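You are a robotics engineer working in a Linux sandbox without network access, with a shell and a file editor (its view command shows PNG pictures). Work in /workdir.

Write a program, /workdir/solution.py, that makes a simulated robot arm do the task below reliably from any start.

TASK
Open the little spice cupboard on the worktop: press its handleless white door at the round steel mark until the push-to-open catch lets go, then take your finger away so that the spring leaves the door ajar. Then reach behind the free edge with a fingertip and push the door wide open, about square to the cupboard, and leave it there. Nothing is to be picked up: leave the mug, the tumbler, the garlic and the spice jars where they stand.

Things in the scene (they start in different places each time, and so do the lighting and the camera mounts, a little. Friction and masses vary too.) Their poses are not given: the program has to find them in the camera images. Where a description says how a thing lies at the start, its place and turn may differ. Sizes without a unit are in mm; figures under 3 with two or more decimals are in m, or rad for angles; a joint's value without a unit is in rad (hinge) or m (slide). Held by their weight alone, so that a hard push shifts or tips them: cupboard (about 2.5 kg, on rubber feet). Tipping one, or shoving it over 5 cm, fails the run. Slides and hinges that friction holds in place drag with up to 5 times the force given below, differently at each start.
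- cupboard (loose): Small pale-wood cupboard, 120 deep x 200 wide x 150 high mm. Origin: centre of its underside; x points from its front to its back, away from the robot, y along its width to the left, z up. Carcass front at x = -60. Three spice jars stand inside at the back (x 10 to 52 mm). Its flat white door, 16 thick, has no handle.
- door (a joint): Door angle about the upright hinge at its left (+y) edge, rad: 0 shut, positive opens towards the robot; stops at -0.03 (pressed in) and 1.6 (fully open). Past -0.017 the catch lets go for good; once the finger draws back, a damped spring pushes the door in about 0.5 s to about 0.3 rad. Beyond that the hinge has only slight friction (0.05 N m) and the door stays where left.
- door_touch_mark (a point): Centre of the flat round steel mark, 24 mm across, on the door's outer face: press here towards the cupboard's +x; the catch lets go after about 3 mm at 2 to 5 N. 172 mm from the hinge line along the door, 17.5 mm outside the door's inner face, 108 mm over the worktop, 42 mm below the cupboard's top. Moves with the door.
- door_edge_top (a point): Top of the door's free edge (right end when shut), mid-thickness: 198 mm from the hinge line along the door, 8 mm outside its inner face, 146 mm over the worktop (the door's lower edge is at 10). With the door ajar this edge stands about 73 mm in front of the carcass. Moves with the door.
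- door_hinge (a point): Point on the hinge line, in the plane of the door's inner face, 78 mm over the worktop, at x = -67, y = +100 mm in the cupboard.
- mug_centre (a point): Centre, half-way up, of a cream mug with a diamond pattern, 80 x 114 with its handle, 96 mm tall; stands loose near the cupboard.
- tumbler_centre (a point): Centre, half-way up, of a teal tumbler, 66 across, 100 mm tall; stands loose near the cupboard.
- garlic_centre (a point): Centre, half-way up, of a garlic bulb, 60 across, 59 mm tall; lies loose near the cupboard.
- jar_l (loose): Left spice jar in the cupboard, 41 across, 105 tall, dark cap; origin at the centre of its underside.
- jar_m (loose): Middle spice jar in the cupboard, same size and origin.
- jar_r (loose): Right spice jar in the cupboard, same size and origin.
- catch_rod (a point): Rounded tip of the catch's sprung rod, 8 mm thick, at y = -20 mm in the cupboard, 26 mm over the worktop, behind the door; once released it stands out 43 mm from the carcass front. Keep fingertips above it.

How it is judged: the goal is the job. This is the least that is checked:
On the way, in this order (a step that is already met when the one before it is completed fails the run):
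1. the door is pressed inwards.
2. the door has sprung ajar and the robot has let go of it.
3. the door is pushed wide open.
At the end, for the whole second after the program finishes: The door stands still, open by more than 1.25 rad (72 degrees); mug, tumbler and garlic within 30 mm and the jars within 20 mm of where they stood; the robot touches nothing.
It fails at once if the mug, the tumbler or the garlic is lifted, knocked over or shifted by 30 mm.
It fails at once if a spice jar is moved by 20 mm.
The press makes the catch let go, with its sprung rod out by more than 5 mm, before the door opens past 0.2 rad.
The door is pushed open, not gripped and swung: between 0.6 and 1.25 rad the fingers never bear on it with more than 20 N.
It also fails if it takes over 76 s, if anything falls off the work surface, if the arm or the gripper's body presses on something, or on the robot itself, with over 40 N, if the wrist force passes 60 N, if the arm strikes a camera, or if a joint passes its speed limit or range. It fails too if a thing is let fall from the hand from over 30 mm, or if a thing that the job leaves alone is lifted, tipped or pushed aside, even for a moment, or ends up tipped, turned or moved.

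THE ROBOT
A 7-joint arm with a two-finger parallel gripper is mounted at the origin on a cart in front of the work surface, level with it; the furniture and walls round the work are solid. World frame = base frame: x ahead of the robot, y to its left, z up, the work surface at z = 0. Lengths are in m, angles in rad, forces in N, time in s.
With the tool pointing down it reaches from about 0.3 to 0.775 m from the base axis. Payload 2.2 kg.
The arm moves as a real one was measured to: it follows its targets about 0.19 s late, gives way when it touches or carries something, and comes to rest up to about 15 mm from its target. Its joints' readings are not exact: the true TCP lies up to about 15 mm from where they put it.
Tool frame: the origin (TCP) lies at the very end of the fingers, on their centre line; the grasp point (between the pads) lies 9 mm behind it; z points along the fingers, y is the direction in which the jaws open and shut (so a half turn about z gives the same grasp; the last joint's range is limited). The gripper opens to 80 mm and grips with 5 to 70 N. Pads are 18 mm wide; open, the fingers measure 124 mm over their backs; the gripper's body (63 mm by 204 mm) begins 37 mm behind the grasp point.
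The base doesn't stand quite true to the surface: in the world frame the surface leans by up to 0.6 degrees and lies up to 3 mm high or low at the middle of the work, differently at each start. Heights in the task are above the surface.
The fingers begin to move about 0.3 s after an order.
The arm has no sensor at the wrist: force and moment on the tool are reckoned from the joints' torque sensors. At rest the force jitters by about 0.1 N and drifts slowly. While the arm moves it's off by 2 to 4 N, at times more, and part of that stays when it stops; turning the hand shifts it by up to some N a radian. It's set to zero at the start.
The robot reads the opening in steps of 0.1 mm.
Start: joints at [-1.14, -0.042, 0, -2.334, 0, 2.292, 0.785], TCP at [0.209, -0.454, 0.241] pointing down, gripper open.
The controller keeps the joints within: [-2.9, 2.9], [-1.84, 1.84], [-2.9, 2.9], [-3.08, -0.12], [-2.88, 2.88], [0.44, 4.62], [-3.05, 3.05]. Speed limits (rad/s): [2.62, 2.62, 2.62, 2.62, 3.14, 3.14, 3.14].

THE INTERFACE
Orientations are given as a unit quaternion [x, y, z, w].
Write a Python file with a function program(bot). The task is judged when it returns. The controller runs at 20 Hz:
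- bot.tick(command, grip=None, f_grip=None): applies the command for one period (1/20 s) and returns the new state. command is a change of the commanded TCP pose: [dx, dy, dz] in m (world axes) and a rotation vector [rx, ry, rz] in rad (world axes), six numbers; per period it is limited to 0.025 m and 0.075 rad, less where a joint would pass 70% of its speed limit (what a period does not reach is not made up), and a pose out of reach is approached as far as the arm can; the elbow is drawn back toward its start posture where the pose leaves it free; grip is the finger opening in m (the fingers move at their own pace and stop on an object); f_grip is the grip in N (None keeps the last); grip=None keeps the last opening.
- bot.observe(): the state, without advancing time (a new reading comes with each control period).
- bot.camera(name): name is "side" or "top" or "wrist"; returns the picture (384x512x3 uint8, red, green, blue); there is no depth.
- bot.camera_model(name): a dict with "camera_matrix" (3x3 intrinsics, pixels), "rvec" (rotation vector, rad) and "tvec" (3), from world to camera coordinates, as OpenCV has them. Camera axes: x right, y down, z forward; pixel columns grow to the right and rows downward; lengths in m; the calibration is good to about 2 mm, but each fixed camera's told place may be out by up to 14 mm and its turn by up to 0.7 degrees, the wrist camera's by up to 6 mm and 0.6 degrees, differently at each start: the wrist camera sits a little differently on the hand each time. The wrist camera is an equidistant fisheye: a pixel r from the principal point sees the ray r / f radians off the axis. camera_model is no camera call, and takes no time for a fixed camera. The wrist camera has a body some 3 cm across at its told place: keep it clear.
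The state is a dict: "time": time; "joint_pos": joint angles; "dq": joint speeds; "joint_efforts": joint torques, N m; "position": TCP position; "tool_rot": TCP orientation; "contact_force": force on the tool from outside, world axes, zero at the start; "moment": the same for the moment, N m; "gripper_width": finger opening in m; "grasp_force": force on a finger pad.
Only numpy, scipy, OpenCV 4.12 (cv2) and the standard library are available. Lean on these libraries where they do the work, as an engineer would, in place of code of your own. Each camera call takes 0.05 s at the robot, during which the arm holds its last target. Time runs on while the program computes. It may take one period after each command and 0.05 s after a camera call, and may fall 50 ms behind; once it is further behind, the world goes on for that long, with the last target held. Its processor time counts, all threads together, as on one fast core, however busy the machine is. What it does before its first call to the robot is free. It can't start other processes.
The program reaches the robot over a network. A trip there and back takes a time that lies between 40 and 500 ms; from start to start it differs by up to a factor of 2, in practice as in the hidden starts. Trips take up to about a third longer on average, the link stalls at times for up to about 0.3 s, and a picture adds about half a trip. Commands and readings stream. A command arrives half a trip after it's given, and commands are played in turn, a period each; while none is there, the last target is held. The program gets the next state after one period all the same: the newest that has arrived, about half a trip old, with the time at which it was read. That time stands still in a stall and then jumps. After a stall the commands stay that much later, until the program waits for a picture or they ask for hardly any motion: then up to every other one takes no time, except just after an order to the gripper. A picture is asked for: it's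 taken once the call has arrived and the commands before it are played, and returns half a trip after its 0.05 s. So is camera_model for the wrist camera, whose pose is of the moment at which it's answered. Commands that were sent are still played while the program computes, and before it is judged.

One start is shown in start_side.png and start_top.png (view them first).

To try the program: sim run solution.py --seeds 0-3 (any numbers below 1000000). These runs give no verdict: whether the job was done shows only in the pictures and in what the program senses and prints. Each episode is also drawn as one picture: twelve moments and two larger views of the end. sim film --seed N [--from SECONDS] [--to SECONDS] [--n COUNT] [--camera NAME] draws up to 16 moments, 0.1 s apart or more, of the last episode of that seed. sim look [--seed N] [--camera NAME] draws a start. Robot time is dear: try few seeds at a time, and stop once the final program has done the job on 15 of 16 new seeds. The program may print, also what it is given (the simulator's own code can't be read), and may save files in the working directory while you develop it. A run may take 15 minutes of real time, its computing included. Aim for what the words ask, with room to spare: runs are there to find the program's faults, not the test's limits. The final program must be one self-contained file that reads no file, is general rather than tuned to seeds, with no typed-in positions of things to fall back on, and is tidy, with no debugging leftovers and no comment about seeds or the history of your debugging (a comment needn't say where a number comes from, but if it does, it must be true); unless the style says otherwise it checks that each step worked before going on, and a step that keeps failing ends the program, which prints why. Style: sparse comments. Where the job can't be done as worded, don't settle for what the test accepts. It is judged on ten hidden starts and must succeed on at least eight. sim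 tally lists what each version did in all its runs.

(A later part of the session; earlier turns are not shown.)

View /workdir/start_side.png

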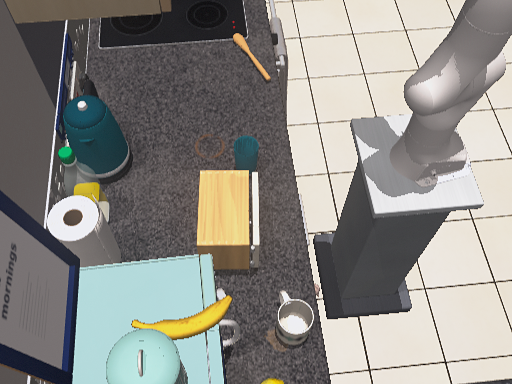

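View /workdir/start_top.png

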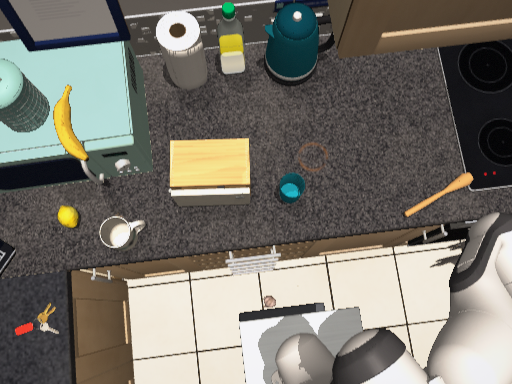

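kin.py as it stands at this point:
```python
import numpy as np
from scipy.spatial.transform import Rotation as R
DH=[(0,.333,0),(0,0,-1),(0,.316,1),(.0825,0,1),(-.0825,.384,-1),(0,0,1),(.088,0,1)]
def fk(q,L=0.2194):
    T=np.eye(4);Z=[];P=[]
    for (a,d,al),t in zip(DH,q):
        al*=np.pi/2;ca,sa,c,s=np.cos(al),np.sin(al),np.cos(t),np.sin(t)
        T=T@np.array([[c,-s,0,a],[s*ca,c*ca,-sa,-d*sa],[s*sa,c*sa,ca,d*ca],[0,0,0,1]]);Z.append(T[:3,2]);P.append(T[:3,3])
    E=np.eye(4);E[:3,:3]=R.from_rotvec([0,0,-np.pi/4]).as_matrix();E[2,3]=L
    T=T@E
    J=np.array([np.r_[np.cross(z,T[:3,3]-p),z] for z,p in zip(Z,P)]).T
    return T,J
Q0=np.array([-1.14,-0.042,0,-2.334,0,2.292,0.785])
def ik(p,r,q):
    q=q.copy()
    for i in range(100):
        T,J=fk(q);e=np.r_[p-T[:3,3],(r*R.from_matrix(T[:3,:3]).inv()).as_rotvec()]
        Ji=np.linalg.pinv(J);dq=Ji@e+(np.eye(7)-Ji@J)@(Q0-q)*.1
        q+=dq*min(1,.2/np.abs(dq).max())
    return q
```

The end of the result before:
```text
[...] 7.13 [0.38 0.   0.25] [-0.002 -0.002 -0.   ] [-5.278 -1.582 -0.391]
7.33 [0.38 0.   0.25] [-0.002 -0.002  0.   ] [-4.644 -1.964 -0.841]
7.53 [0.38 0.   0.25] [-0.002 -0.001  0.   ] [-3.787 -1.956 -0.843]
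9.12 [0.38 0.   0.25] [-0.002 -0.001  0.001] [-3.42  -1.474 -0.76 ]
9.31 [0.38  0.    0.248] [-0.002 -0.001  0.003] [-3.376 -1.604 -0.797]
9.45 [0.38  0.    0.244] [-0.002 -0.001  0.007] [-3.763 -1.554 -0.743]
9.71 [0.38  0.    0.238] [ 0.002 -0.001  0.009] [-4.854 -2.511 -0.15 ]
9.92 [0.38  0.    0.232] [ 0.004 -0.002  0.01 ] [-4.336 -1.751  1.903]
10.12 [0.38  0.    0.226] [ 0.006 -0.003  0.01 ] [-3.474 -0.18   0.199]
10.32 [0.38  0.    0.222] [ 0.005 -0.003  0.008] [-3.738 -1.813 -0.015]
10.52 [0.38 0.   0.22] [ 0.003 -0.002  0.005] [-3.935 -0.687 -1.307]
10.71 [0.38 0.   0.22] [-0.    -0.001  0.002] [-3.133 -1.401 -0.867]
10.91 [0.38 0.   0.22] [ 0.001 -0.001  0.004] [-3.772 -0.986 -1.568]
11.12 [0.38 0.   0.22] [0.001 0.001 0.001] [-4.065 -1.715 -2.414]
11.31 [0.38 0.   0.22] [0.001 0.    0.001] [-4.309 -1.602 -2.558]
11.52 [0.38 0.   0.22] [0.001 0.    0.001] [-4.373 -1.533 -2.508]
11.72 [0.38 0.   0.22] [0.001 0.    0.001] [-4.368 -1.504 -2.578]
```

```bash
cd /workdir; cat > base.py <<'E'
import numpy as np, cv2, pickle
from scipy.spatial.transform import Rotation as R
np.set_printoptions(precision=4,suppress=True,linewidth=160)
DOWN=R.from_matrix(np.diag([1.,-1,-1]))
class View:
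    def __init__(s,im,m,fish):
        s.im=im;s.K=np.array(m['camera_matrix'],float);s.R=cv2.Rodrigues(np.array(m['rvec'],float))[0];s.t=np.ravel(m['tvec']);s.fish=fish
        s.c=-s.R.T@s.t
    def project(s,P):
        q=P@s.R.T+s.t
        if s.fish:
            r=np.hypot(q[...,0],q[...,1])+1e-9;k=np.arctan2(r,q[...,2])/r
        else:k=1/q[...,2]
        return q[...,:2]*k[...,None]*[s.K[0,0],s.K[1,1]]+s.K[:2,2]
    def plan(s,o,n,res,z):
        g=np.stack([*np.meshgrid(o[0]+np.arange(n[0])*res,o[1]+np.arange(n[1])*res),np.full(n[::-1],z)],-1)
        return cv2.remap(s.im,s.project(g).astype('f'),None,cv2.INTER_LINEAR)
def rect(v,o,n):
    im=v.plan(o,n,.002,.15);h=cv2.cvtColor(im,cv2.COLOR_RGB2HSV)
    k=cv2.inRange(h,(8,60,130),(32,190,255));k=cv2.morphologyEx(k,cv2.MORPH_OPEN,np.ones((7,7),np.uint8))
    best=None
    for C in cv2.findContours(k,0,1)[0]:
        c,(w,hh),a=cv2.minAreaRect(C)
        if w>hh:w,hh,a=hh,w,a+90
        a=(a+90)%180-90;e=abs(w-60)+abs(hh-100)
        if best is None or e<best[0]:best=(e,np.array(o)+np.array(c)*.002,np.radians(a),w*2,hh*2)
    print(best);return best[1:3]
E
cat base.py > probe.py; cat >> probe.py <<'E'
def program(bot):
    s=bot.observe()
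    D={'shots':[],'log':[]}
    def shot(n):
        im=bot.camera(n); m=bot.camera_model(n); s=bot.observe()
        D['shots'].append((n,im,m,s)); return View(im,m,n=='wrist')
    c,yaw=rect(shot('top'),(.35,-.3),(250,400))
    p=np.array(s['position']); r=R.from_quat(s['tool_rot'])
    def go(p1,r1,T):
        nonlocal p,r
        n=int(T*20); p0=p; r0=r; w=(r1*r0.inv()).as_rotvec()
        for i in range(1,n+15):
            u=min(i/n,1); u=u*u*(3-2*u)
            pn=p0+(np.array(p1)-p0)*u; rn=R.from_rotvec(w*u)*r0
            s=bot.tick(np.r_[pn-p,(rn*r.inv()).as_rotvec()],grip=0.0); p,r=pn,rn
            D['log'].append((p,r.as_quat(),s))
        print('at',s['time'],s['position']-p,(R.from_quat(s['tool_rot'])*r.inv()).as_rotvec(),s['contact_force'],s['joint_pos'])
    W=lambda *q:R.from_rotvec([0,0,yaw]).apply(q)+[*c,0]
    T=lambda t:R.from_rotvec([0,0,yaw])*R.from_rotvec([0,-t,0])*DOWN
    go([0.42,-0.15,0.28],DOWN,2)
    go(W(-.14,-.04,.22),T(.6),2); v=shot('wrist')
    c2,yaw2=rect(v,c-.2,(200,200))
    if np.linalg.norm(c2-c)<.04: c,yaw=c2,yaw2
    go(W(-.15,-.072,.15),T(.6),1); shot('wrist')
    go(W(-.125,-.072,.103),T(.6),1); shot('wrist');shot('side')
    f0=bot.observe()['contact_force'];d=W(1,0,0)-W(0,0,0)
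    for i in range(170):
        st=d*.0003;s=bot.tick(np.r_[st,0,0,0]);p=p+st;D['log'].append((p,r.as_quat(),s))
        f=-(s['contact_force']-f0)@d
        if i%2==0:print(i,round(s['time'],2),round((p-W(0,0,0))@d*1000,1),R.from_rotvec([0,0,-yaw]).apply(s['position']-W(0,0,0))*1000,round(f,2))
        if f>8:break
    for i in range(16):
        s=bot.tick(np.zeros(6));print(R.from_rotvec([0,0,-yaw]).apply(s['position']-W(0,0,0))*1000,-(s['contact_force']-f0)@d)
    shot('wrist')
    go(W(-.175,-.072,.115),T(.6),1.2);go(W(-.17,-.04,.22),T(.6),1.2);shot('wrist');shot('top')
    pickle.dump(D,open(f'd/p_{int(c[0]*1000)}.pkl','wb'))
E
sim run probe.py --seeds 0; sim run probe.py --seeds 5; ls d
```

```text
seed 0: ran (27.42 s)
  peaks (forces smoothed over 0.04 s; joint_speed as a share of its limit): {'wrist_N': 13.89, 'joint_speed': 0.7}
  printed:
    (1.9340362548828125, array([0.6439, 0.2076]), np.float64(0.06241881176700571), 122.51095581054688, 201.35711669921875)
    at 2.9833 [-0.003  -0.0006 -0.0026] [-0.0186 -0.0108 -0.0112] [-4.2505 -1.7911 -0.9758] [-0.578  -0.2777  0.2311 -2.4842  0.062   2.2291  0.4041]
    at 5.6833 [-0.005  -0.0105 -0.0033] [-0.0304  0.0217 -0.003 ] [-4.242  -2.5878 -2.5421] [-1.0885 -0.1286  1.2979 -2.6114 -0.6903  3.1418  1.6506]
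    (10.178207397460938, array([0.6412, 0.2157]), np.float64(0.10409993766545746), 128.99935913085938, 211.3570556640625)
    at 8.025 [-0.0036 -0.0083 -0.0012] [-0.022   0.0227 -0.0049] [-2.849  -1.3419 -1.6097] [-1.9394 -0.2947  2.0852 -2.6578 -0.5934  3.4352  1.5424]
    at 10.3583 [-0.0057 -0.0074 -0.001 ] [-0.0227  0.0204 -0.0068] [-3.8542 -2.5503 -0.9402] [-2.1085 -0.5342  2.2293 -2.529  -0.7156  3.5711  1.7537]
    0 11.43 -124.7 [-130.8886  -78.8434  101.5535] -0.11
    2 11.54 -124.1 [-130.8969  -78.86    101.5523] -0.07
    4 11.64 -123.5 [-130.8901  -78.8649  101.5591] 0.04
    6 11.74 -122.9 [-130.8944  -78.8149  101.5475] -0.06
    8 11.84 -122.3 [-130.7525  -78.7372  101.5929] -0.11
    10 11.94 -121.7 [-130.3296  -78.7406  101.6877] -0.54
    12 12.04 -121.1 [-129.7726  -78.7385  101.7655] -0.26
    14 12.14 -120.5 [-129.1548  -78.7268  101.8112] -0.33
    16 12.24 -119.9 [-128.5878  -78.6845  101.7947] -0.1
    18 12.33 -119.3 [-128.0658  -78.6266  101.7774] 0.21
    20 12.44 -118.7 [-127.4379  -78.524   101.7743] 0.41
    22 12.54 -118.1 [-126.8584  -78.4076  101.7839] 0.05
    24 12.64 -117.5 [-126.2781  -78.2882  101.7964] 0.03
    26 12.74 -116.9 [-125.7125  -78.134   101.8175] -0.09
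    28 12.84 -116.3 [-125.1425  -77.9793  101.8396] -0.36
    30 12.93 -115.7 [-124.6665  -77.8402  101.8724] -0.26
    32 13.04 -115.1 [-124.0268  -77.6052  101.897 ] -0.4
    34 13.14 -114.5 [-123.4717  -77.4196  101.9421] -0.41
    36 13.22 -113.9 [-123.0088  -77.2666  101.9611] -0.21
    38 13.34 -113.3 [-122.3633  -77.084   101.9482] 0.69
    40 13.44 -112.7 [-121.7461  -77.1275  101.9968] 1.11
    42 13.54 -112.1 [-121.1228  -77.2467  102.0564] 1.09
    44 13.64 -111.5 [-120.5067  -77.3682  102.1309] 0.95
    46 13.74 -110.9 [-119.8961  -77.4764  102.2194] 0.42
    48 13.82 -110.3 [-119.4454  -77.5415  102.2763] 0.42
    50 13.94 -109.7 [-118.6706  -77.6718  102.4098] 1.22
    52 14.03 -109.1 [-118.1671  -77.7533  102.494 ] 0.95
    54 14.14 -108.5 [-117.4615  -77.8818  102.6023] 0.98
    56 14.23 -107.9 [-116.9007  -78.0029  102.6966] 1.33
    58 14.34 -107.3 [-116.238   -78.123   102.8252] 1.23
    60 14.43 -106.7 [-115.6895  -78.2484  102.9248] 0.99
    62 14.54 -106.1 [-115.0148  -78.4151  103.0639] 1.25
    64 14.63 -105.5 [-114.4573  -78.5282  103.1811] 1.06
    66 14.74 -104.9 [-113.7945  -78.704   103.3163] 0.95
    68 14.83 -104.3 [-113.2335  -78.8554  103.4443] 0.82
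    70 14.94 -103.7 [-112.5877  -79.0093  103.5718] 0.55
    72 15.03 -103.1 [-112.0785  -79.1631  103.6887] 0.7
    74 15.14 -102.5 [-111.3732  -79.3403  103.8515] 1.31
    76 15.24 -101.9 [-110.7615  -79.5117  103.9971] 0.93
    78 15.33 -101.3 [-110.2127  -79.691   104.1177] 0.91
    80 15.43 -100.7 [-109.6152  -79.7942  104.2311] 1.04
    82 15.53 -100.1 [-109.0277  -79.7833  104.2791] 1.32
    84 15.64 -99.5 [-108.4039  -79.7105  104.2781] 0.32
    86 15.73 -98.9 [-107.8699  -79.6612  104.2691] -0.02
    88 15.83 -98.3 [-107.2799  -79.6363  104.2722] 0.6
    90 15.94 -97.7 [-106.6416  -79.6071  104.2775] 0.5
    92 16.03 -97.1 [-106.0992  -79.5335  104.294 ] 0.43
    94 16.14 -96.5 [-105.4783  -79.4958  104.2906] 0.74
    96 16.24 -95.9 [-104.8977  -79.4292  104.292 ] 0.68
    98 16.34 -95.3 [-104.3017  -79.3668  104.3127] 1.13
    100 16.4 -94.7 [-103.9663  -79.356   104.3195] 1.34
    102 16.54 -94.1 [-103.1392  -79.2876  104.3254] 0.4
    104 16.64 -93.5 [-102.5459  -79.2072  104.3457] 0.77
    106 16.73 -92.9 [-102.0321  -79.1615  104.3473] 0.77
    108 16.84 -92.3 [-101.4511  -79.1311  104.342 ] 0.49
    110 16.94 -91.7 [-100.8995  -79.0336  104.3493] 0.44
    112 17.04 -91.1 [-100.3226  -78.9826  104.3679] 0.52
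    114 17.14 -90.5 [-99.7494 -78.918  104.3593] 0.37
    116 17.23 -89.9 [-99.2153 -78.8684 104.3792] 0.62
    118 17.34 -89.3 [-98.5806 -78.8051 104.3866] 0.51
    120 17.44 -88.7 [-98.1088 -78.7648 104.3304] 1.29
    122 17.54 -88.1 [-97.9928 -78.8183 104.177 ] 2.05
    124 17.64 -87.5 [-97.8483 -78.8268 104.1267] 2.62
    126 17.74 -86.9 [-97.615  -78.8399 104.125 ] 3.31
    128 17.82 -86.3 [-97.4323 -78.8729 104.0987] 3.44
    130 17.94 -85.7 [-97.1497 -78.902  104.0764] 3.69
    132 18.03 -85.1 [-96.9483 -78.9419 104.0423] 3.72
    134 18.13 -84.5 [-96.6786 -78.9492 104.0494] 3.68
    136 18.24 -83.9 [-96.3212 -78.9975 104.0503] 4.21
    138 18.32 -83.3 [-96.0386 -79.017  104.0563] 3.86
    140 18.44 -82.7 [-95.511  -79.0634 104.0999] 3.86
    142 18.52 -82.1 [-95.2398 -79.0971 104.0856] 4.09
    144 18.63 -81.5 [-94.9289 -79.1401 104.0459] 4.47
    146 18.74 -80.9 [-94.5868 -79.1691 104.0497] 5.0
    148 18.84 -80.3 [-94.1916 -79.2139 104.0417] 4.89
    150 18.94 -79.7 [-93.6939 -79.2747 104.0504] 4.31
    152 19.04 -79.1 [-93.1601 -79.3347 104.0464] 4.22
    154 19.14 -78.5 [-92.6159 -79.3768 104.0506] 4.24
    156 19.23 -77.9 [-92.2324 -79.4347 104.0128] 5.19
    158 19.34 -77.3 [-92.1611 -79.4674 103.8723] 6.53
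    160 19.44 -76.7 [-92.0857 -79.4881 103.8281] 7.25
    162 19.54 -76.1 [-92.0192 -79.5123 103.7751] 7.82
    [-91.9605 -79.5377 103.7302] 8.381162354800397
    [-91.9071 -79.5456 103.6904] 9.058675959232069
    [-91.88   -79.5602 103.6661] 9.607605682816
    [-91.8558 -79.5702 103.6279] 10.160745484665737
    [-91.8176 -79.6007 103.5999] 10.755740167098052
    [-91.8043 -79.5979 103.5942] 10.979686790481797
    [-91.7934 -79.6085 103.5988] 10.96056708189659
    [-91.7961 -79.5907 103.5963] 11.136932762337125
    [-91.7879 -79.624  103.6092] 11.025579912115473
    [-91.8002 -79.6191 103.6052] 11.100382109649173
    [-91.8115 -79.6276 103.5921] 11.065932000512817
    [-91.8032 -79.6055 103.6041] 10.908226216549506
    [-91.8069 -79.6045 103.6042] 10.998371957608724
    [-91.8058 -79.5981 103.613 ] 11.001622697613156
    [-91.8082 -79.6056 103.6102] 10.950909288745445
    [-91.8167 -79.5939 103.5981] 10.966135016934649
    at 22.9417 [ 0.0015 -0.0072 -0.006 ] [-0.0234  0.0193 -0.0063] [-2.7116 -1.0099 -3.0199] [-1.8674 -0.5729  1.9963 -2.6527 -0.7788  3.6637  1.8559]
    at 24.85 [-0.0015 -0.0067 -0.0002] [-0.0027 -0.0015 -0.002 ] [-4.3094 -0.6331 -2.0807] [-0.7095 -0.1611  0.91   -2.6963 -0.7513  3.2157  1.6813]
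seed 0 drawn, picture: /workdir/pics/film_2_0.png
1 run
seed 5: ran (25.87 s)
  peaks (forces smoothed over 0.04 s; joint_speed as a share of its limit): {'wrist_N': 11.58, 'joint_speed': 0.71}
  printed:
    (4.074859619140625, array([0.5742, 0.1466]), np.float64(0.21608499597593514), 128.12025451660156, 199.9705352783203)
    at 2.925 [-0.003  -0.0007 -0.0026] [-0.0183 -0.0108 -0.0113] [-0.6764 -2.9601 -0.0295] [-0.5769 -0.2776  0.2298 -2.4842  0.0619  2.2291  0.4041]
    at 5.6417 [-0.0023  0.0001 -0.0018] [0.0086 0.0189 0.0014] [-0.9675 -3.6299 -1.6838] [ 0.4341 -0.2169 -0.125  -2.8624  0.6279  3.2508  0.2315]
    (10.203620910644531, array([0.6013, 0.1537]), np.float64(0.24848742728757706), 129.71063232421875, 210.6966094970703)
    at 7.9083 [-0.0126  0.0097  0.016 ] [ 0.011   0.0254 -0.0061] [-2.9442 -2.8483 -1.5666] [ 1.7286 -0.1261 -1.6448 -2.8486  0.0195  3.4252  0.5745]
    at 10.15 [-0.0125  0.0074  0.0176] [ 0.0039  0.0199 -0.0053] [-1.1394 -2.5956 -1.5079] [ 2.3507 -0.3929 -2.1405 -2.7113  0.5525  3.5878  0.0419]
    0 11.09 -124.7 [-134.5156  -59.5955  120.7012] 0.03
    2 11.18 -124.1 [-134.5113  -59.5803  120.707 ] -0.06
    4 11.29 -123.5 [-134.52    -59.5936  120.7041] 0.01
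    6 11.39 -122.9 [-134.5158  -59.625   120.7185] -0.02
    8 11.49 -122.3 [-134.3502  -59.601   120.8073] 0.2
    10 11.59 -121.7 [-133.9252  -59.568   120.9337] 0.02
    12 11.69 -121.1 [-133.3446  -59.5495  121.0169] 0.42
    14 11.78 -120.5 [-132.7628  -59.5438  121.0184] 1.4
    16 11.89 -119.9 [-132.0676  -59.6067  120.9932] 1.58
    18 11.98 -119.3 [-131.481   -59.6169  120.949 ] 1.43
    20 12.09 -118.7 [-130.7899  -59.6294  120.9032] 1.24
    22 12.19 -118.1 [-130.1657  -59.6206  120.8702] 1.12
    24 12.29 -117.5 [-129.5542  -59.6207  120.8553] 1.73
    26 12.38 -116.9 [-128.997   -59.6836  120.852 ] 1.52
    28 12.49 -116.3 [-128.3486  -59.7562  120.854 ] 1.42
    30 12.59 -115.7 [-127.7214  -59.8655  120.8825] 1.92
    32 12.69 -115.1 [-127.1402  -59.9784  120.8748] 1.97
    34 12.78 -114.5 [-126.6566  -60.093   120.8816] 2.24
    36 12.88 -113.9 [-126.0296  -60.2772  120.9025] 2.19
    38 12.99 -113.3 [-125.406   -60.4704  120.9302] 1.85
    40 13.09 -112.7 [-124.8443  -60.6634  120.9422] 1.93
    42 13.19 -112.1 [-124.2758  -60.8608  120.9816] 1.9
    44 13.29 -111.5 [-123.7129  -61.1036  121.0219] 1.82
    46 13.39 -110.9 [-123.1656  -61.3157  121.0468] 1.8
    48 13.48 -110.3 [-122.6504  -61.555   121.0915] 1.78
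    50 13.59 -109.7 [-122.0607  -61.8336  121.1386] 1.69
    52 13.69 -109.1 [-121.5197  -62.1038  121.1823] 1.98
    54 13.78 -108.5 [-121.0253  -62.3593  121.2196] 1.32
    56 13.88 -107.9 [-120.4801  -62.6603  121.2755] 1.29
    58 13.99 -107.3 [-119.9179  -62.9663  121.3213] 1.4
    60 14.09 -106.7 [-119.3801  -63.2763  121.3719] 1.51
    62 14.18 -106.1 [-118.915   -63.4278  121.4263] 1.53
    64 14.29 -105.5 [-118.2305  -63.4339  121.5228] 1.25
    66 14.38 -104.9 [-117.6769  -63.2582  121.6193] 1.43
    68 14.49 -104.3 [-116.9993  -63.0319  121.775 ] 1.59
    70 14.59 -103.7 [-116.3679  -62.8028  121.9517] 1.81
    72 14.69 -103.1 [-115.7714  -62.61    122.1017] 1.86
    74 14.79 -102.5 [-115.1613  -62.4268  122.2658] 2.24
    76 14.88 -101.9 [-114.6168  -62.2478  122.3958] 2.0
    78 14.99 -101.3 [-113.9586  -62.0903  122.5673] 2.65
    80 15.09 -100.7 [-113.3503  -61.8755  122.7263] 2.56
    82 15.19 -100.1 [-112.7405  -61.6816  122.8855] 2.87
    84 15.26 -99.5 [-112.3373  -61.551   122.9939] 2.8
    86 15.39 -98.9 [-111.5292  -61.2842  123.2135] 2.39
    88 15.49 -98.3 [-110.9248  -61.0743  123.387 ] 2.5
    90 15.58 -97.7 [-110.4638  -60.8958  123.5085] 2.1
    92 15.68 -97.1 [-110.1047  -60.7735  123.583 ] 2.23
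    94 15.79 -96.5 [-109.5492  -60.6108  123.7319] 2.07
    96 15.88 -95.9 [-109.0434  -60.5558  123.8413] 2.17
    98 15.99 -95.3 [-108.4097  -60.5291  123.9165] 2.36
    100 16.09 -94.7 [-107.8219  -60.5623  123.9345] 2.42
    102 16.18 -94.1 [-107.2683  -60.5652  123.9496] 2.34
    104 16.29 -93.5 [-106.6212  -60.6134  123.9599] 1.97
    106 16.39 -92.9 [-106.2776  -60.6443  123.833 ] 2.68
    108 16.49 -92.3 [-106.1461  -60.6228  123.7465] 2.87
    110 16.59 -91.7 [-105.9318  -60.6794  123.7501] 2.86
    112 16.68 -91.1 [-105.7373  -60.6915  123.7319] 3.18
    114 16.79 -90.5 [-105.5014  -60.7289  123.7071] 3.9
    116 16.87 -89.9 [-105.3602  -60.7504  123.6773] 4.69
    118 16.99 -89.3 [-105.0863  -60.7645  123.6644] 4.88
    120 17.08 -88.7 [-104.834   -60.8077  123.677 ] 5.27
    122 17.19 -88.1 [-104.4549  -60.8808  123.7137] 4.96
    124 17.29 -87.5 [-104.0966  -60.9355  123.7252] 4.86
    126 17.38 -86.9 [-103.729   -60.9896  123.7609] 5.05
    128 17.49 -86.3 [-103.4486  -61.0134  123.7003] 5.77
    130 17.59 -85.7 [-103.1857  -61.0452  123.7109] 5.86
    132 17.68 -85.1 [-102.9122  -61.0875  123.7224] 5.9
    134 17.79 -84.5 [-102.5317  -61.1443  123.7222] 5.91
    136 17.89 -83.9 [-102.0843  -61.1969  123.7359] 5.79
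    138 17.99 -83.3 [-101.5855  -61.2621  123.7279] 5.2
    140 18.09 -82.7 [-101.0445  -61.3175  123.7333] 5.69
    142 18.18 -82.1 [-100.7594  -61.3534  123.6616] 7.11
    144 18.29 -81.5 [-100.6853  -61.3566  123.5925] 7.96
    [-100.616   -61.3558  123.5362] 8.645317127339368
    [-100.5834  -61.3522  123.5164] 8.903966909206376
    [-100.5391  -61.3439  123.5088] 9.26546431777894
    [-100.5006  -61.3568  123.482 ] 9.612092292005475
    [-100.474   -61.3671  123.4593] 9.927397691095118
    [-100.4343  -61.3592  123.43  ] 10.4788441205127
    [-100.4058  -61.3626  123.4038] 11.021246675376261
    [-100.3864  -61.3641  123.3878] 11.30993766735448
    [-100.3782  -61.3639  123.3902] 11.242305212241721
    [-100.3679  -61.3701  123.3925] 11.314170423535584
    [-100.3714  -61.3813  123.3919] 11.266775524183071
    [-100.3895  -61.3917  123.3799] 11.196196040969797
    [-100.3819  -61.3923  123.3789] 11.242022642933954
    [-100.3814  -61.3986  123.3897] 11.23481085857335
    [-100.3808  -61.4012  123.3849] 11.342911195344948
    [-100.3905  -61.4083  123.3748] 11.33441309651992
    at 21.65 [-0.0062  0.01    0.0161] [ 0.0131  0.015  -0.0024] [-0.2135 -2.4056 -1.2866] [ 2.0115 -0.4427 -1.7992 -2.8335  0.668   3.658  -0.0997]
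    at 23.5667 [-0.0056 -0.0028  0.001 ] [-0.0055 -0.0109 -0.0109] [-2.5164 -2.6332 -1.0279] [ 0.5613 -0.2121 -0.1763 -2.8025  1.1375  3.2775 -0.2497]
seed 5 drawn, picture: /workdir/pics/film_3_5.png
1 run
p_601.pkl
p_641.pkl
probe.pkl
```

```bash
cd /workdir; python3 -c "
import cv2,numpy as np,pickle
ims=[]
for f in ('641','601'):
  D=pickle.load(open(f'd/p_{f}.pkl','rb'))
  ims+=[D['shots'][i][1][...,::-1] for i in (1,2,3,5,6,7)]
cv2.imwrite('m.png',np.vstack([np.hstack(ims[i:i+3]) for i in (0,3,6,9)]))"
```

View /workdir/m.png

View /workdir/pics/film_3_5.png

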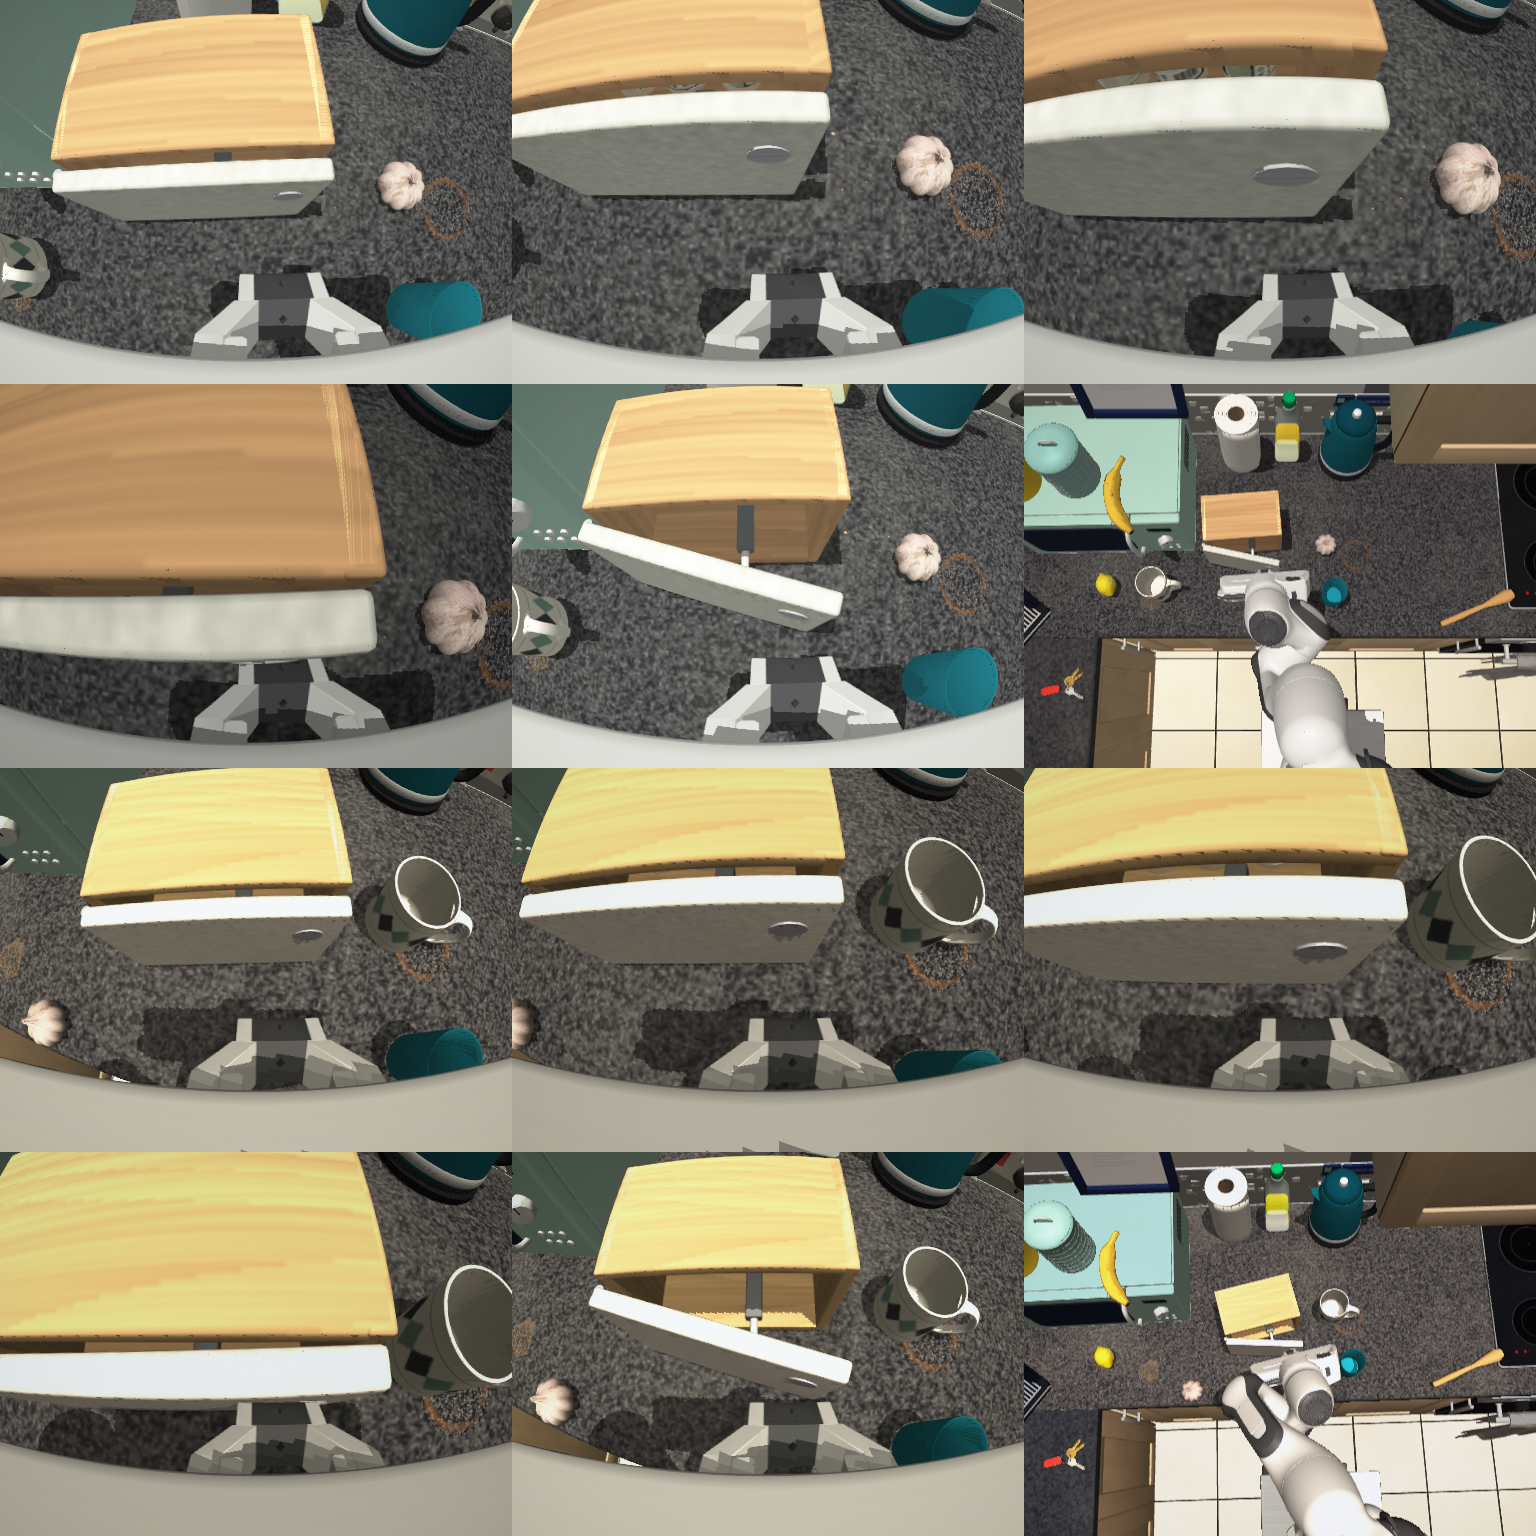

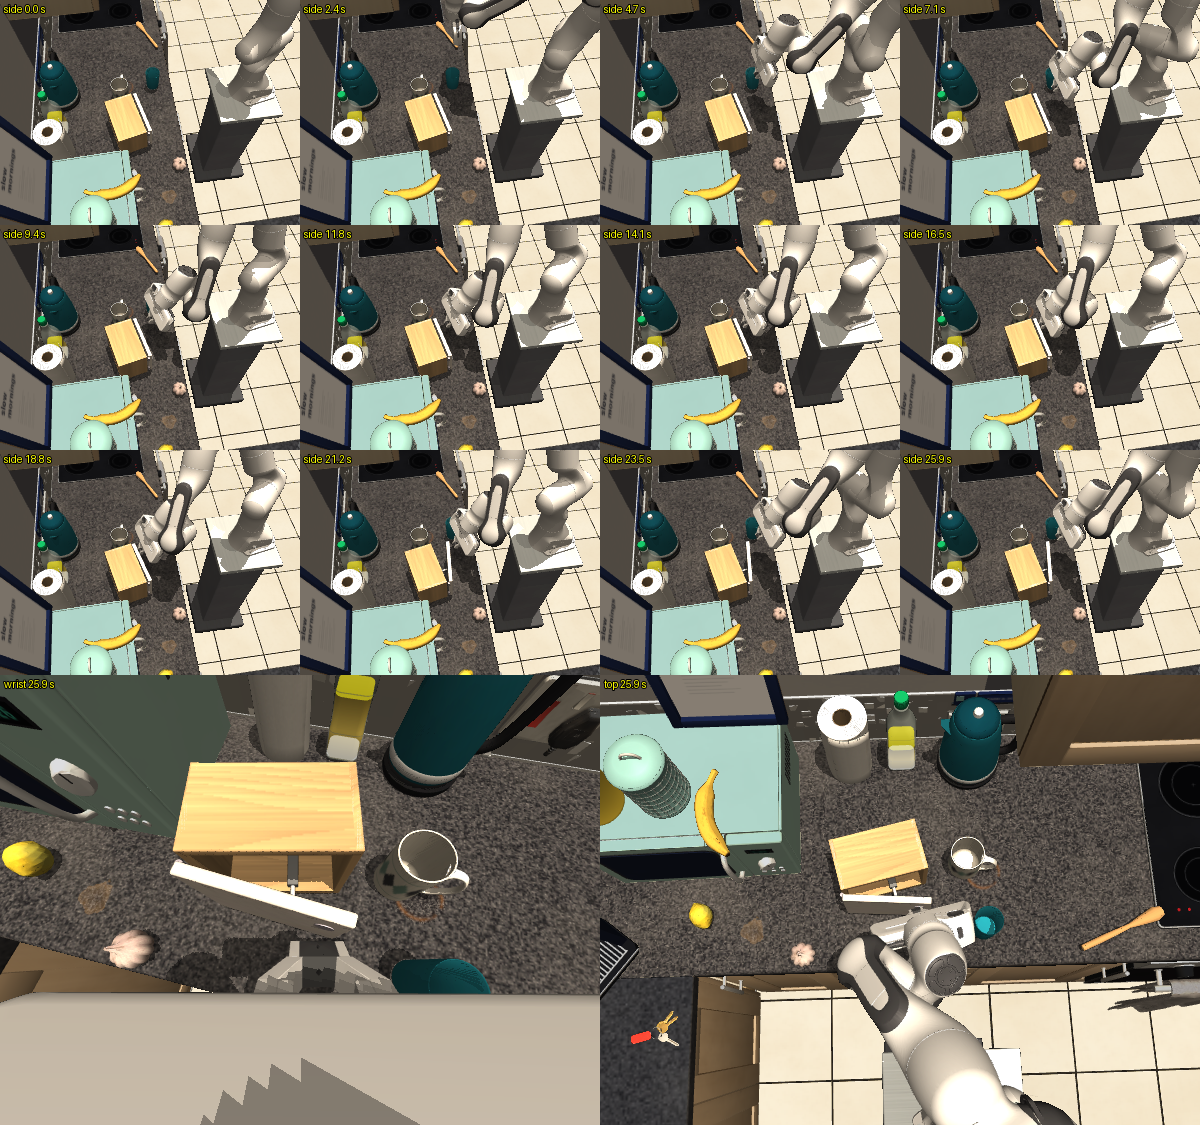

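```bash
cd /workdir; cat >> kin.py <<'E'
VL=np.array([2.62]*4+[3.14]*3)*.7/20
LO=np.array([-2.9,-1.84,-2.9,-3.08,-2.88,.44,-3.05]);HI=np.array([2.9,1.84,2.9,-.12,2.88,4.62,3.05])
def step(q,dp,dr,k,lam,it=3):
    T,J=fk(q);p=T[:3,3]+dp;r=R.from_rotvec(dr)*R.from_matrix(T[:3,:3]);q1=q.copy()
    for i in range(it):
        T,J=fk(q1);e=np.r_[p-T[:3,3],(r*R.from_matrix(T[:3,:3]).inv()).as_rotvec()]
        Ji=J.T@np.linalg.inv(J@J.T+lam**2*np.eye(6));q1=q1+Ji@e
        if i==0:q1+=(np.eye(7)-np.linalg.pinv(J)@J)@(Q0-q1)*k
        q1=np.clip(q1,LO,HI)
    d=q1-q;return q+d/max(1,np.abs(d/VL).max())
E
cat > fitc.py <<'E'
from kin import *
import pickle
np.set_printoptions(precision=2,suppress=True,linewidth=160)
for k in(0,.01,.03,.1,.2):
  for lam in(.003,.03):
    out=[]
    for f in('probe','p_641','p_601'):
        L=pickle.load(open(f'd/{f}.pkl','rb'))['log'];q=Q0.copy();T=fk(q)[0];p=T[:3,3];r=R.from_matrix(T[:3,:3]);Q=[]
        for pn,qn,s in L:
            rn=R.from_quat(qn);q=step(q,pn-p,(rn*r.inv()).as_rotvec(),k,lam);p,r=pn,rn;Q.append(q)
        M=np.array([l[2]['joint_pos'] for l in L]);out.append(np.sqrt(((np.array(Q)[:-8]-M[8:])**2).mean()))
    print(k,lam,np.array(out))
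L=pickle.load(open('d/p_641.pkl','rb'))['log']
for l in L[:180:5]:print(l[2]['joint_pos'],l[0]*1000)
E
python3 fitc.py
```

```text
0 0.003 [0.13 0.27 1.13]
0 0.03 [0.13 0.27 1.09]
0.01 0.003 [0.12 0.16 0.13]
0.01 0.03 [0.11 0.16 1.  ]
0.03 0.003 [0.11 0.15 0.09]
0.03 0.03 [0.11 0.15 0.16]
0.1 0.003 [0.13 0.15 1.17]
0.1 0.03 [0.13 0.15 1.17]
0.2 0.003 [0.14 0.16 1.18]
0.2 0.03 [0.14 0.16 1.17]
[-1.14 -0.04  0.   -2.34 -0.    2.29  0.79] [ 208.83 -452.97  240.71]
[-1.14 -0.04  0.   -2.34  0.    2.29  0.79] [ 221.29 -435.09  243.03]
[-1.14 -0.04  0.   -2.34  0.    2.29  0.78] [ 247.64 -397.29  247.93]
[-1.11 -0.06  0.03 -2.37 -0.    2.29  0.75] [ 282.91 -346.68  254.49]
[-1.06 -0.12  0.07 -2.42  0.    2.29  0.7 ] [ 322.15 -290.39  261.79]
[-0.97 -0.19  0.12 -2.47  0.01  2.28  0.63] [ 360.39 -235.52  268.91]
[-0.86 -0.25  0.17 -2.51  0.04  2.26  0.55] [ 392.69 -189.18  274.92]
[-0.75 -0.28  0.21 -2.51  0.06  2.25  0.49] [ 414.08 -158.5   278.9 ]
[-0.66 -0.28  0.24 -2.5   0.06  2.24  0.44] [ 420. -150.  280.]
[-0.6  -0.28  0.25 -2.49  0.06  2.23  0.41] [ 420. -150.  280.]
[-0.59 -0.28  0.24 -2.48  0.06  2.23  0.41] [ 420. -150.  280.]
[-0.57 -0.28  0.22 -2.48  0.06  2.23  0.4 ] [ 420.63 -147.76  279.56]
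[-0.55 -0.28  0.21 -2.48  0.06  2.23  0.4 ] [ 427.03 -124.93  275.13]
[-0.53 -0.28  0.19 -2.48  0.06  2.23  0.4 ] [438.72 -83.26 267.04]
[-0.47 -0.28  0.19 -2.51  0.09  2.29  0.43] [453.66 -30.02 256.7 ]
[-0.39 -0.28  0.22 -2.57  0.14  2.42  0.49] [469.81  27.58 245.52]
[-0.3  -0.28  0.27 -2.63  0.17  2.6   0.58] [485.15  82.27 234.89]
[-0.23 -0.26  0.35 -2.68  0.17  2.8   0.71] [497.65 126.83 226.24]
[-0.26 -0.19  0.49 -2.69  0.    2.98  0.95] [505.28 154.01 220.96]
[-0.58 -0.14  0.82 -2.67 -0.41  3.09  1.37] [506.67 158.96 220.  ]
[-1.   -0.13  1.21 -2.62 -0.68  3.13  1.64] [506.67 158.96 220.  ]
[-1.09 -0.13  1.29 -2.61 -0.69  3.14  1.65] [506.67 158.96 220.  ]
[-1.09 -0.13  1.31 -2.61 -0.68  3.14  1.65] [506.23 157.12 215.75]
[-1.09 -0.13  1.31 -2.61 -0.67  3.14  1.65] [504.15 148.26 195.36]
[-1.25 -0.13  1.47 -2.61 -0.65  3.17  1.63] [501.53 137.11 169.72]
[-1.58 -0.17  1.77 -2.64 -0.58  3.27  1.55] [499.71 129.4  151.96]
[-1.84 -0.23  2.   -2.66 -0.57  3.37  1.53] [499.51 128.54 150.  ]
[-1.94 -0.29  2.08 -2.66 -0.58  3.43  1.53] [499.51 128.54 150.  ]
[-1.94 -0.29  2.09 -2.66 -0.59  3.43  1.54] [499.51 128.54 150.  ]
[-1.94 -0.29  2.09 -2.66 -0.62  3.44  1.57] [502.09 128.81 145.11]
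[-1.94 -0.3   2.09 -2.66 -0.62  3.44  1.57] [510.08 129.65 130.01]
[-1.98 -0.33  2.12 -2.64 -0.65  3.46  1.6 ] [519.   130.58 113.15]
[-2.05 -0.4   2.18 -2.6  -0.67  3.51  1.65] [524.19 131.12 103.34]
[-2.1  -0.47  2.22 -2.56 -0.68  3.54  1.7 ] [524.37 131.14 103.  ]
[-2.11 -0.52  2.23 -2.54 -0.7   3.57  1.73] [524.37 131.14 103.  ]
[-2.11 -0.53  2.23 -2.53 -0.72  3.57  1.75] [524.37 131.14 103.  ]
```

```bash
cd /workdir; cat > plan.py <<'E'
from kin import *
import sys
from multiprocessing import Pool
np.set_printoptions(precision=2,suppress=True,linewidth=170)
DOWN=R.from_matrix(np.diag([1.,-1,-1]))
C=[(.644,.207,3.6),(.664,.197,1.4),(.543,.169,27.7),(.662,.148,-2),(.589,.166,14),(.638,.238,12),(.605,.042,-8),(.55,.05,-10),(.55,.05,20),(.55,.22,5),(.54,.12,0),(.66,.22,30)]
def run(a):
    (x,y,yaw),flip,tv,tp,zv,xv=a;yaw=np.radians(yaw)
    W=lambda *q:R.from_rotvec([0,0,yaw]).apply(q)+[x,y,0]
    T=lambda t,dy=0:R.from_rotvec([0,0,yaw+dy])*R.from_rotvec([0,-t,0])*R.from_rotvec([0,0,flip*np.pi])*DOWN
    D=lambda a,r,n,z:W(-.067-r*np.sin(a)-n*np.cos(a),.1-r*np.cos(a)+n*np.sin(a),z)
    q=Q0.copy();F=fk(q)[0];p=F[:3,3];r=R.from_matrix(F[:3,:3]);Q=[];S=[];E=[]
    def go(p1,r1,t,h=15):
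        nonlocal q,p,r
        n=int(t*20);p0,r0=p,r;w=(r1*r0.inv()).as_rotvec()
        for i in range(1,n+h+1):
            u=min(i/n,1);u=u*u*(3-2*u);pn=p0+(p1-p0)*u;rn=R.from_rotvec(w*u)*r0
            q=step(q,pn-p,(rn*r.inv()).as_rotvec(),.03,.003,2);p,r=pn,rn;Q.append(q);S.append(np.linalg.svd(fk(q)[1])[1][-1])
    go(np.array([.48,-.2,.25]),R.from_rotvec([0,0,-.4-flip*1.5])*DOWN,2,0)
    go(W(xv,-.04,zv),T(tv),2.5)
    go(W(-.12,-.072,.17),T(tp),1,0);go(W(-.12,-.072,.105),T(tp),1);go(W(-.08,-.072,.105),T(tp),4);qp=q
    go(W(-.17,-.072,.115),T(tp),1,0);go(W(-.17,-.072,.19),T(tv),1,0);go(W(xv,-.04,zv),T(tv),1)
    go(D(.3,.17,-.03,.19),T(0,-.25),1);go(D(.3,.17,-.03,.12),T(0,-.25),1)
    for a in np.linspace(.3,1.5,13)[1:]:go(D(a,.17,-.01,.12),T(0,-min(a,1.1)),.3,0)
    qe=q;go(D(1.4,.17,-.01,.22),T(0,-1.1),1.5)
    Q=np.array(Q)
    return np.r_[np.abs(np.diff(Q[:,2])).sum(),min(S)*10,(np.abs(np.diff(Q,axis=0))/VL).max(),np.minimum(Q-LO,HI-Q).min(),qp,qe]
if __name__=='__main__':
  with Pool(4) as P:
    for v in eval(sys.argv[1]):
        o=np.array(P.map(run,[(c,*v) for c in C]));print(v);print(o if len(sys.argv)>2 else o[:,:4].T)
E
OMP_NUM_THREADS=1 python3 plan.py "[(0,.6,.6,.22,-.14),(0,.3,.3,.22,-.106),(0,.15,.3,.22,-.08),(0,0,.3,.23,-.06),(0,.15,.25,.21,-.08),(1,0,.3,.22,-.08)]"
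```

```text
(0, 0.6, 0.6, 0.22, -0.14)
[[5.11 3.21 2.63 5.03 3.95 5.53 4.57 3.08 2.06 4.48 2.47 3.09]
 [0.24 0.22 0.64 0.19 0.19 0.1  0.13 0.23 0.77 0.27 0.48 0.6 ]
 [1.   1.   1.   1.   1.   1.   1.   0.78 1.   1.   0.55 0.64]
 [0.33 0.35 0.12 0.33 0.29 0.24 0.12 0.   0.07 0.06 0.   0.51]]
(0, 0.3, 0.3, 0.22, -0.106)
[[2.17 2.04 3.87 2.07 2.59 2.08 2.09 2.9  3.84 2.67 2.76 2.  ]
 [0.72 0.84 0.26 0.75 0.21 0.72 0.31 0.13 0.3  0.27 0.13 0.85]
 [0.36 0.35 1.   0.35 1.   0.35 0.7  1.   0.84 1.   1.   0.41]
 [0.47 0.47 0.14 0.48 0.3  0.49 0.25 0.08 0.07 0.2  0.08 0.51]]
(0, 0.15, 0.3, 0.22, -0.08)
[[2.03 1.93 3.93 1.94 2.46 1.96 2.06 2.99 3.87 2.54 2.85 1.68]
 [0.72 0.85 0.25 0.75 0.25 0.74 0.31 0.12 0.3  0.28 0.13 1.14]
 [0.47 0.4  1.   0.44 0.73 0.37 0.89 1.   0.9  1.   1.   0.41]
 [0.49 0.47 0.13 0.49 0.31 0.52 0.27 0.1  0.07 0.22 0.09 0.51]]
(0, 0, 0.3, 0.23, -0.06)
[[1.97 1.89 3.96 1.88 2.31 1.9  2.01 3.01 3.89 2.42 2.88 1.6 ]
 [0.72 0.85 0.24 0.75 0.26 0.74 0.31 0.12 0.29 0.29 0.12 1.14]
 [0.55 0.48 1.   0.53 0.57 0.45 1.   1.   0.93 1.   1.   0.44]
 [0.49 0.47 0.13 0.49 0.31 0.52 0.27 0.1  0.07 0.24 0.09 0.51]]
(0, 0.15, 0.25, 0.21, -0.08)
[[1.82 1.73 2.9  1.71 2.07 1.83 1.74 2.42 2.5  2.31 2.43 1.61]
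 [0.86 1.   0.15 0.9  0.38 0.88 0.4  0.24 0.23 0.3  0.23 1.19]
 [0.35 0.35 1.   0.35 0.44 0.35 0.53 1.   0.65 0.75 1.   0.41]
 [0.49 0.47 0.13 0.49 0.31 0.54 0.29 0.11 0.07 0.24 0.11 0.51]]
(1, 0, 0.3, 0.22, -0.08)
[[2.96 2.81 3.01 2.85 2.99 2.78 3.73 4.74 2.55 4.07 4.58 2.43]
 [0.84 0.97 0.7  0.82 0.47 0.92 0.22 0.11 0.79 0.15 0.08 1.39]
 [0.52 0.54 0.72 0.53 0.57 0.51 0.6  1.   0.72 1.   1.   0.51]
 [0.   0.   0.   0.   0.   0.   0.   0.   0.   0.   0.   0.  ]]
```

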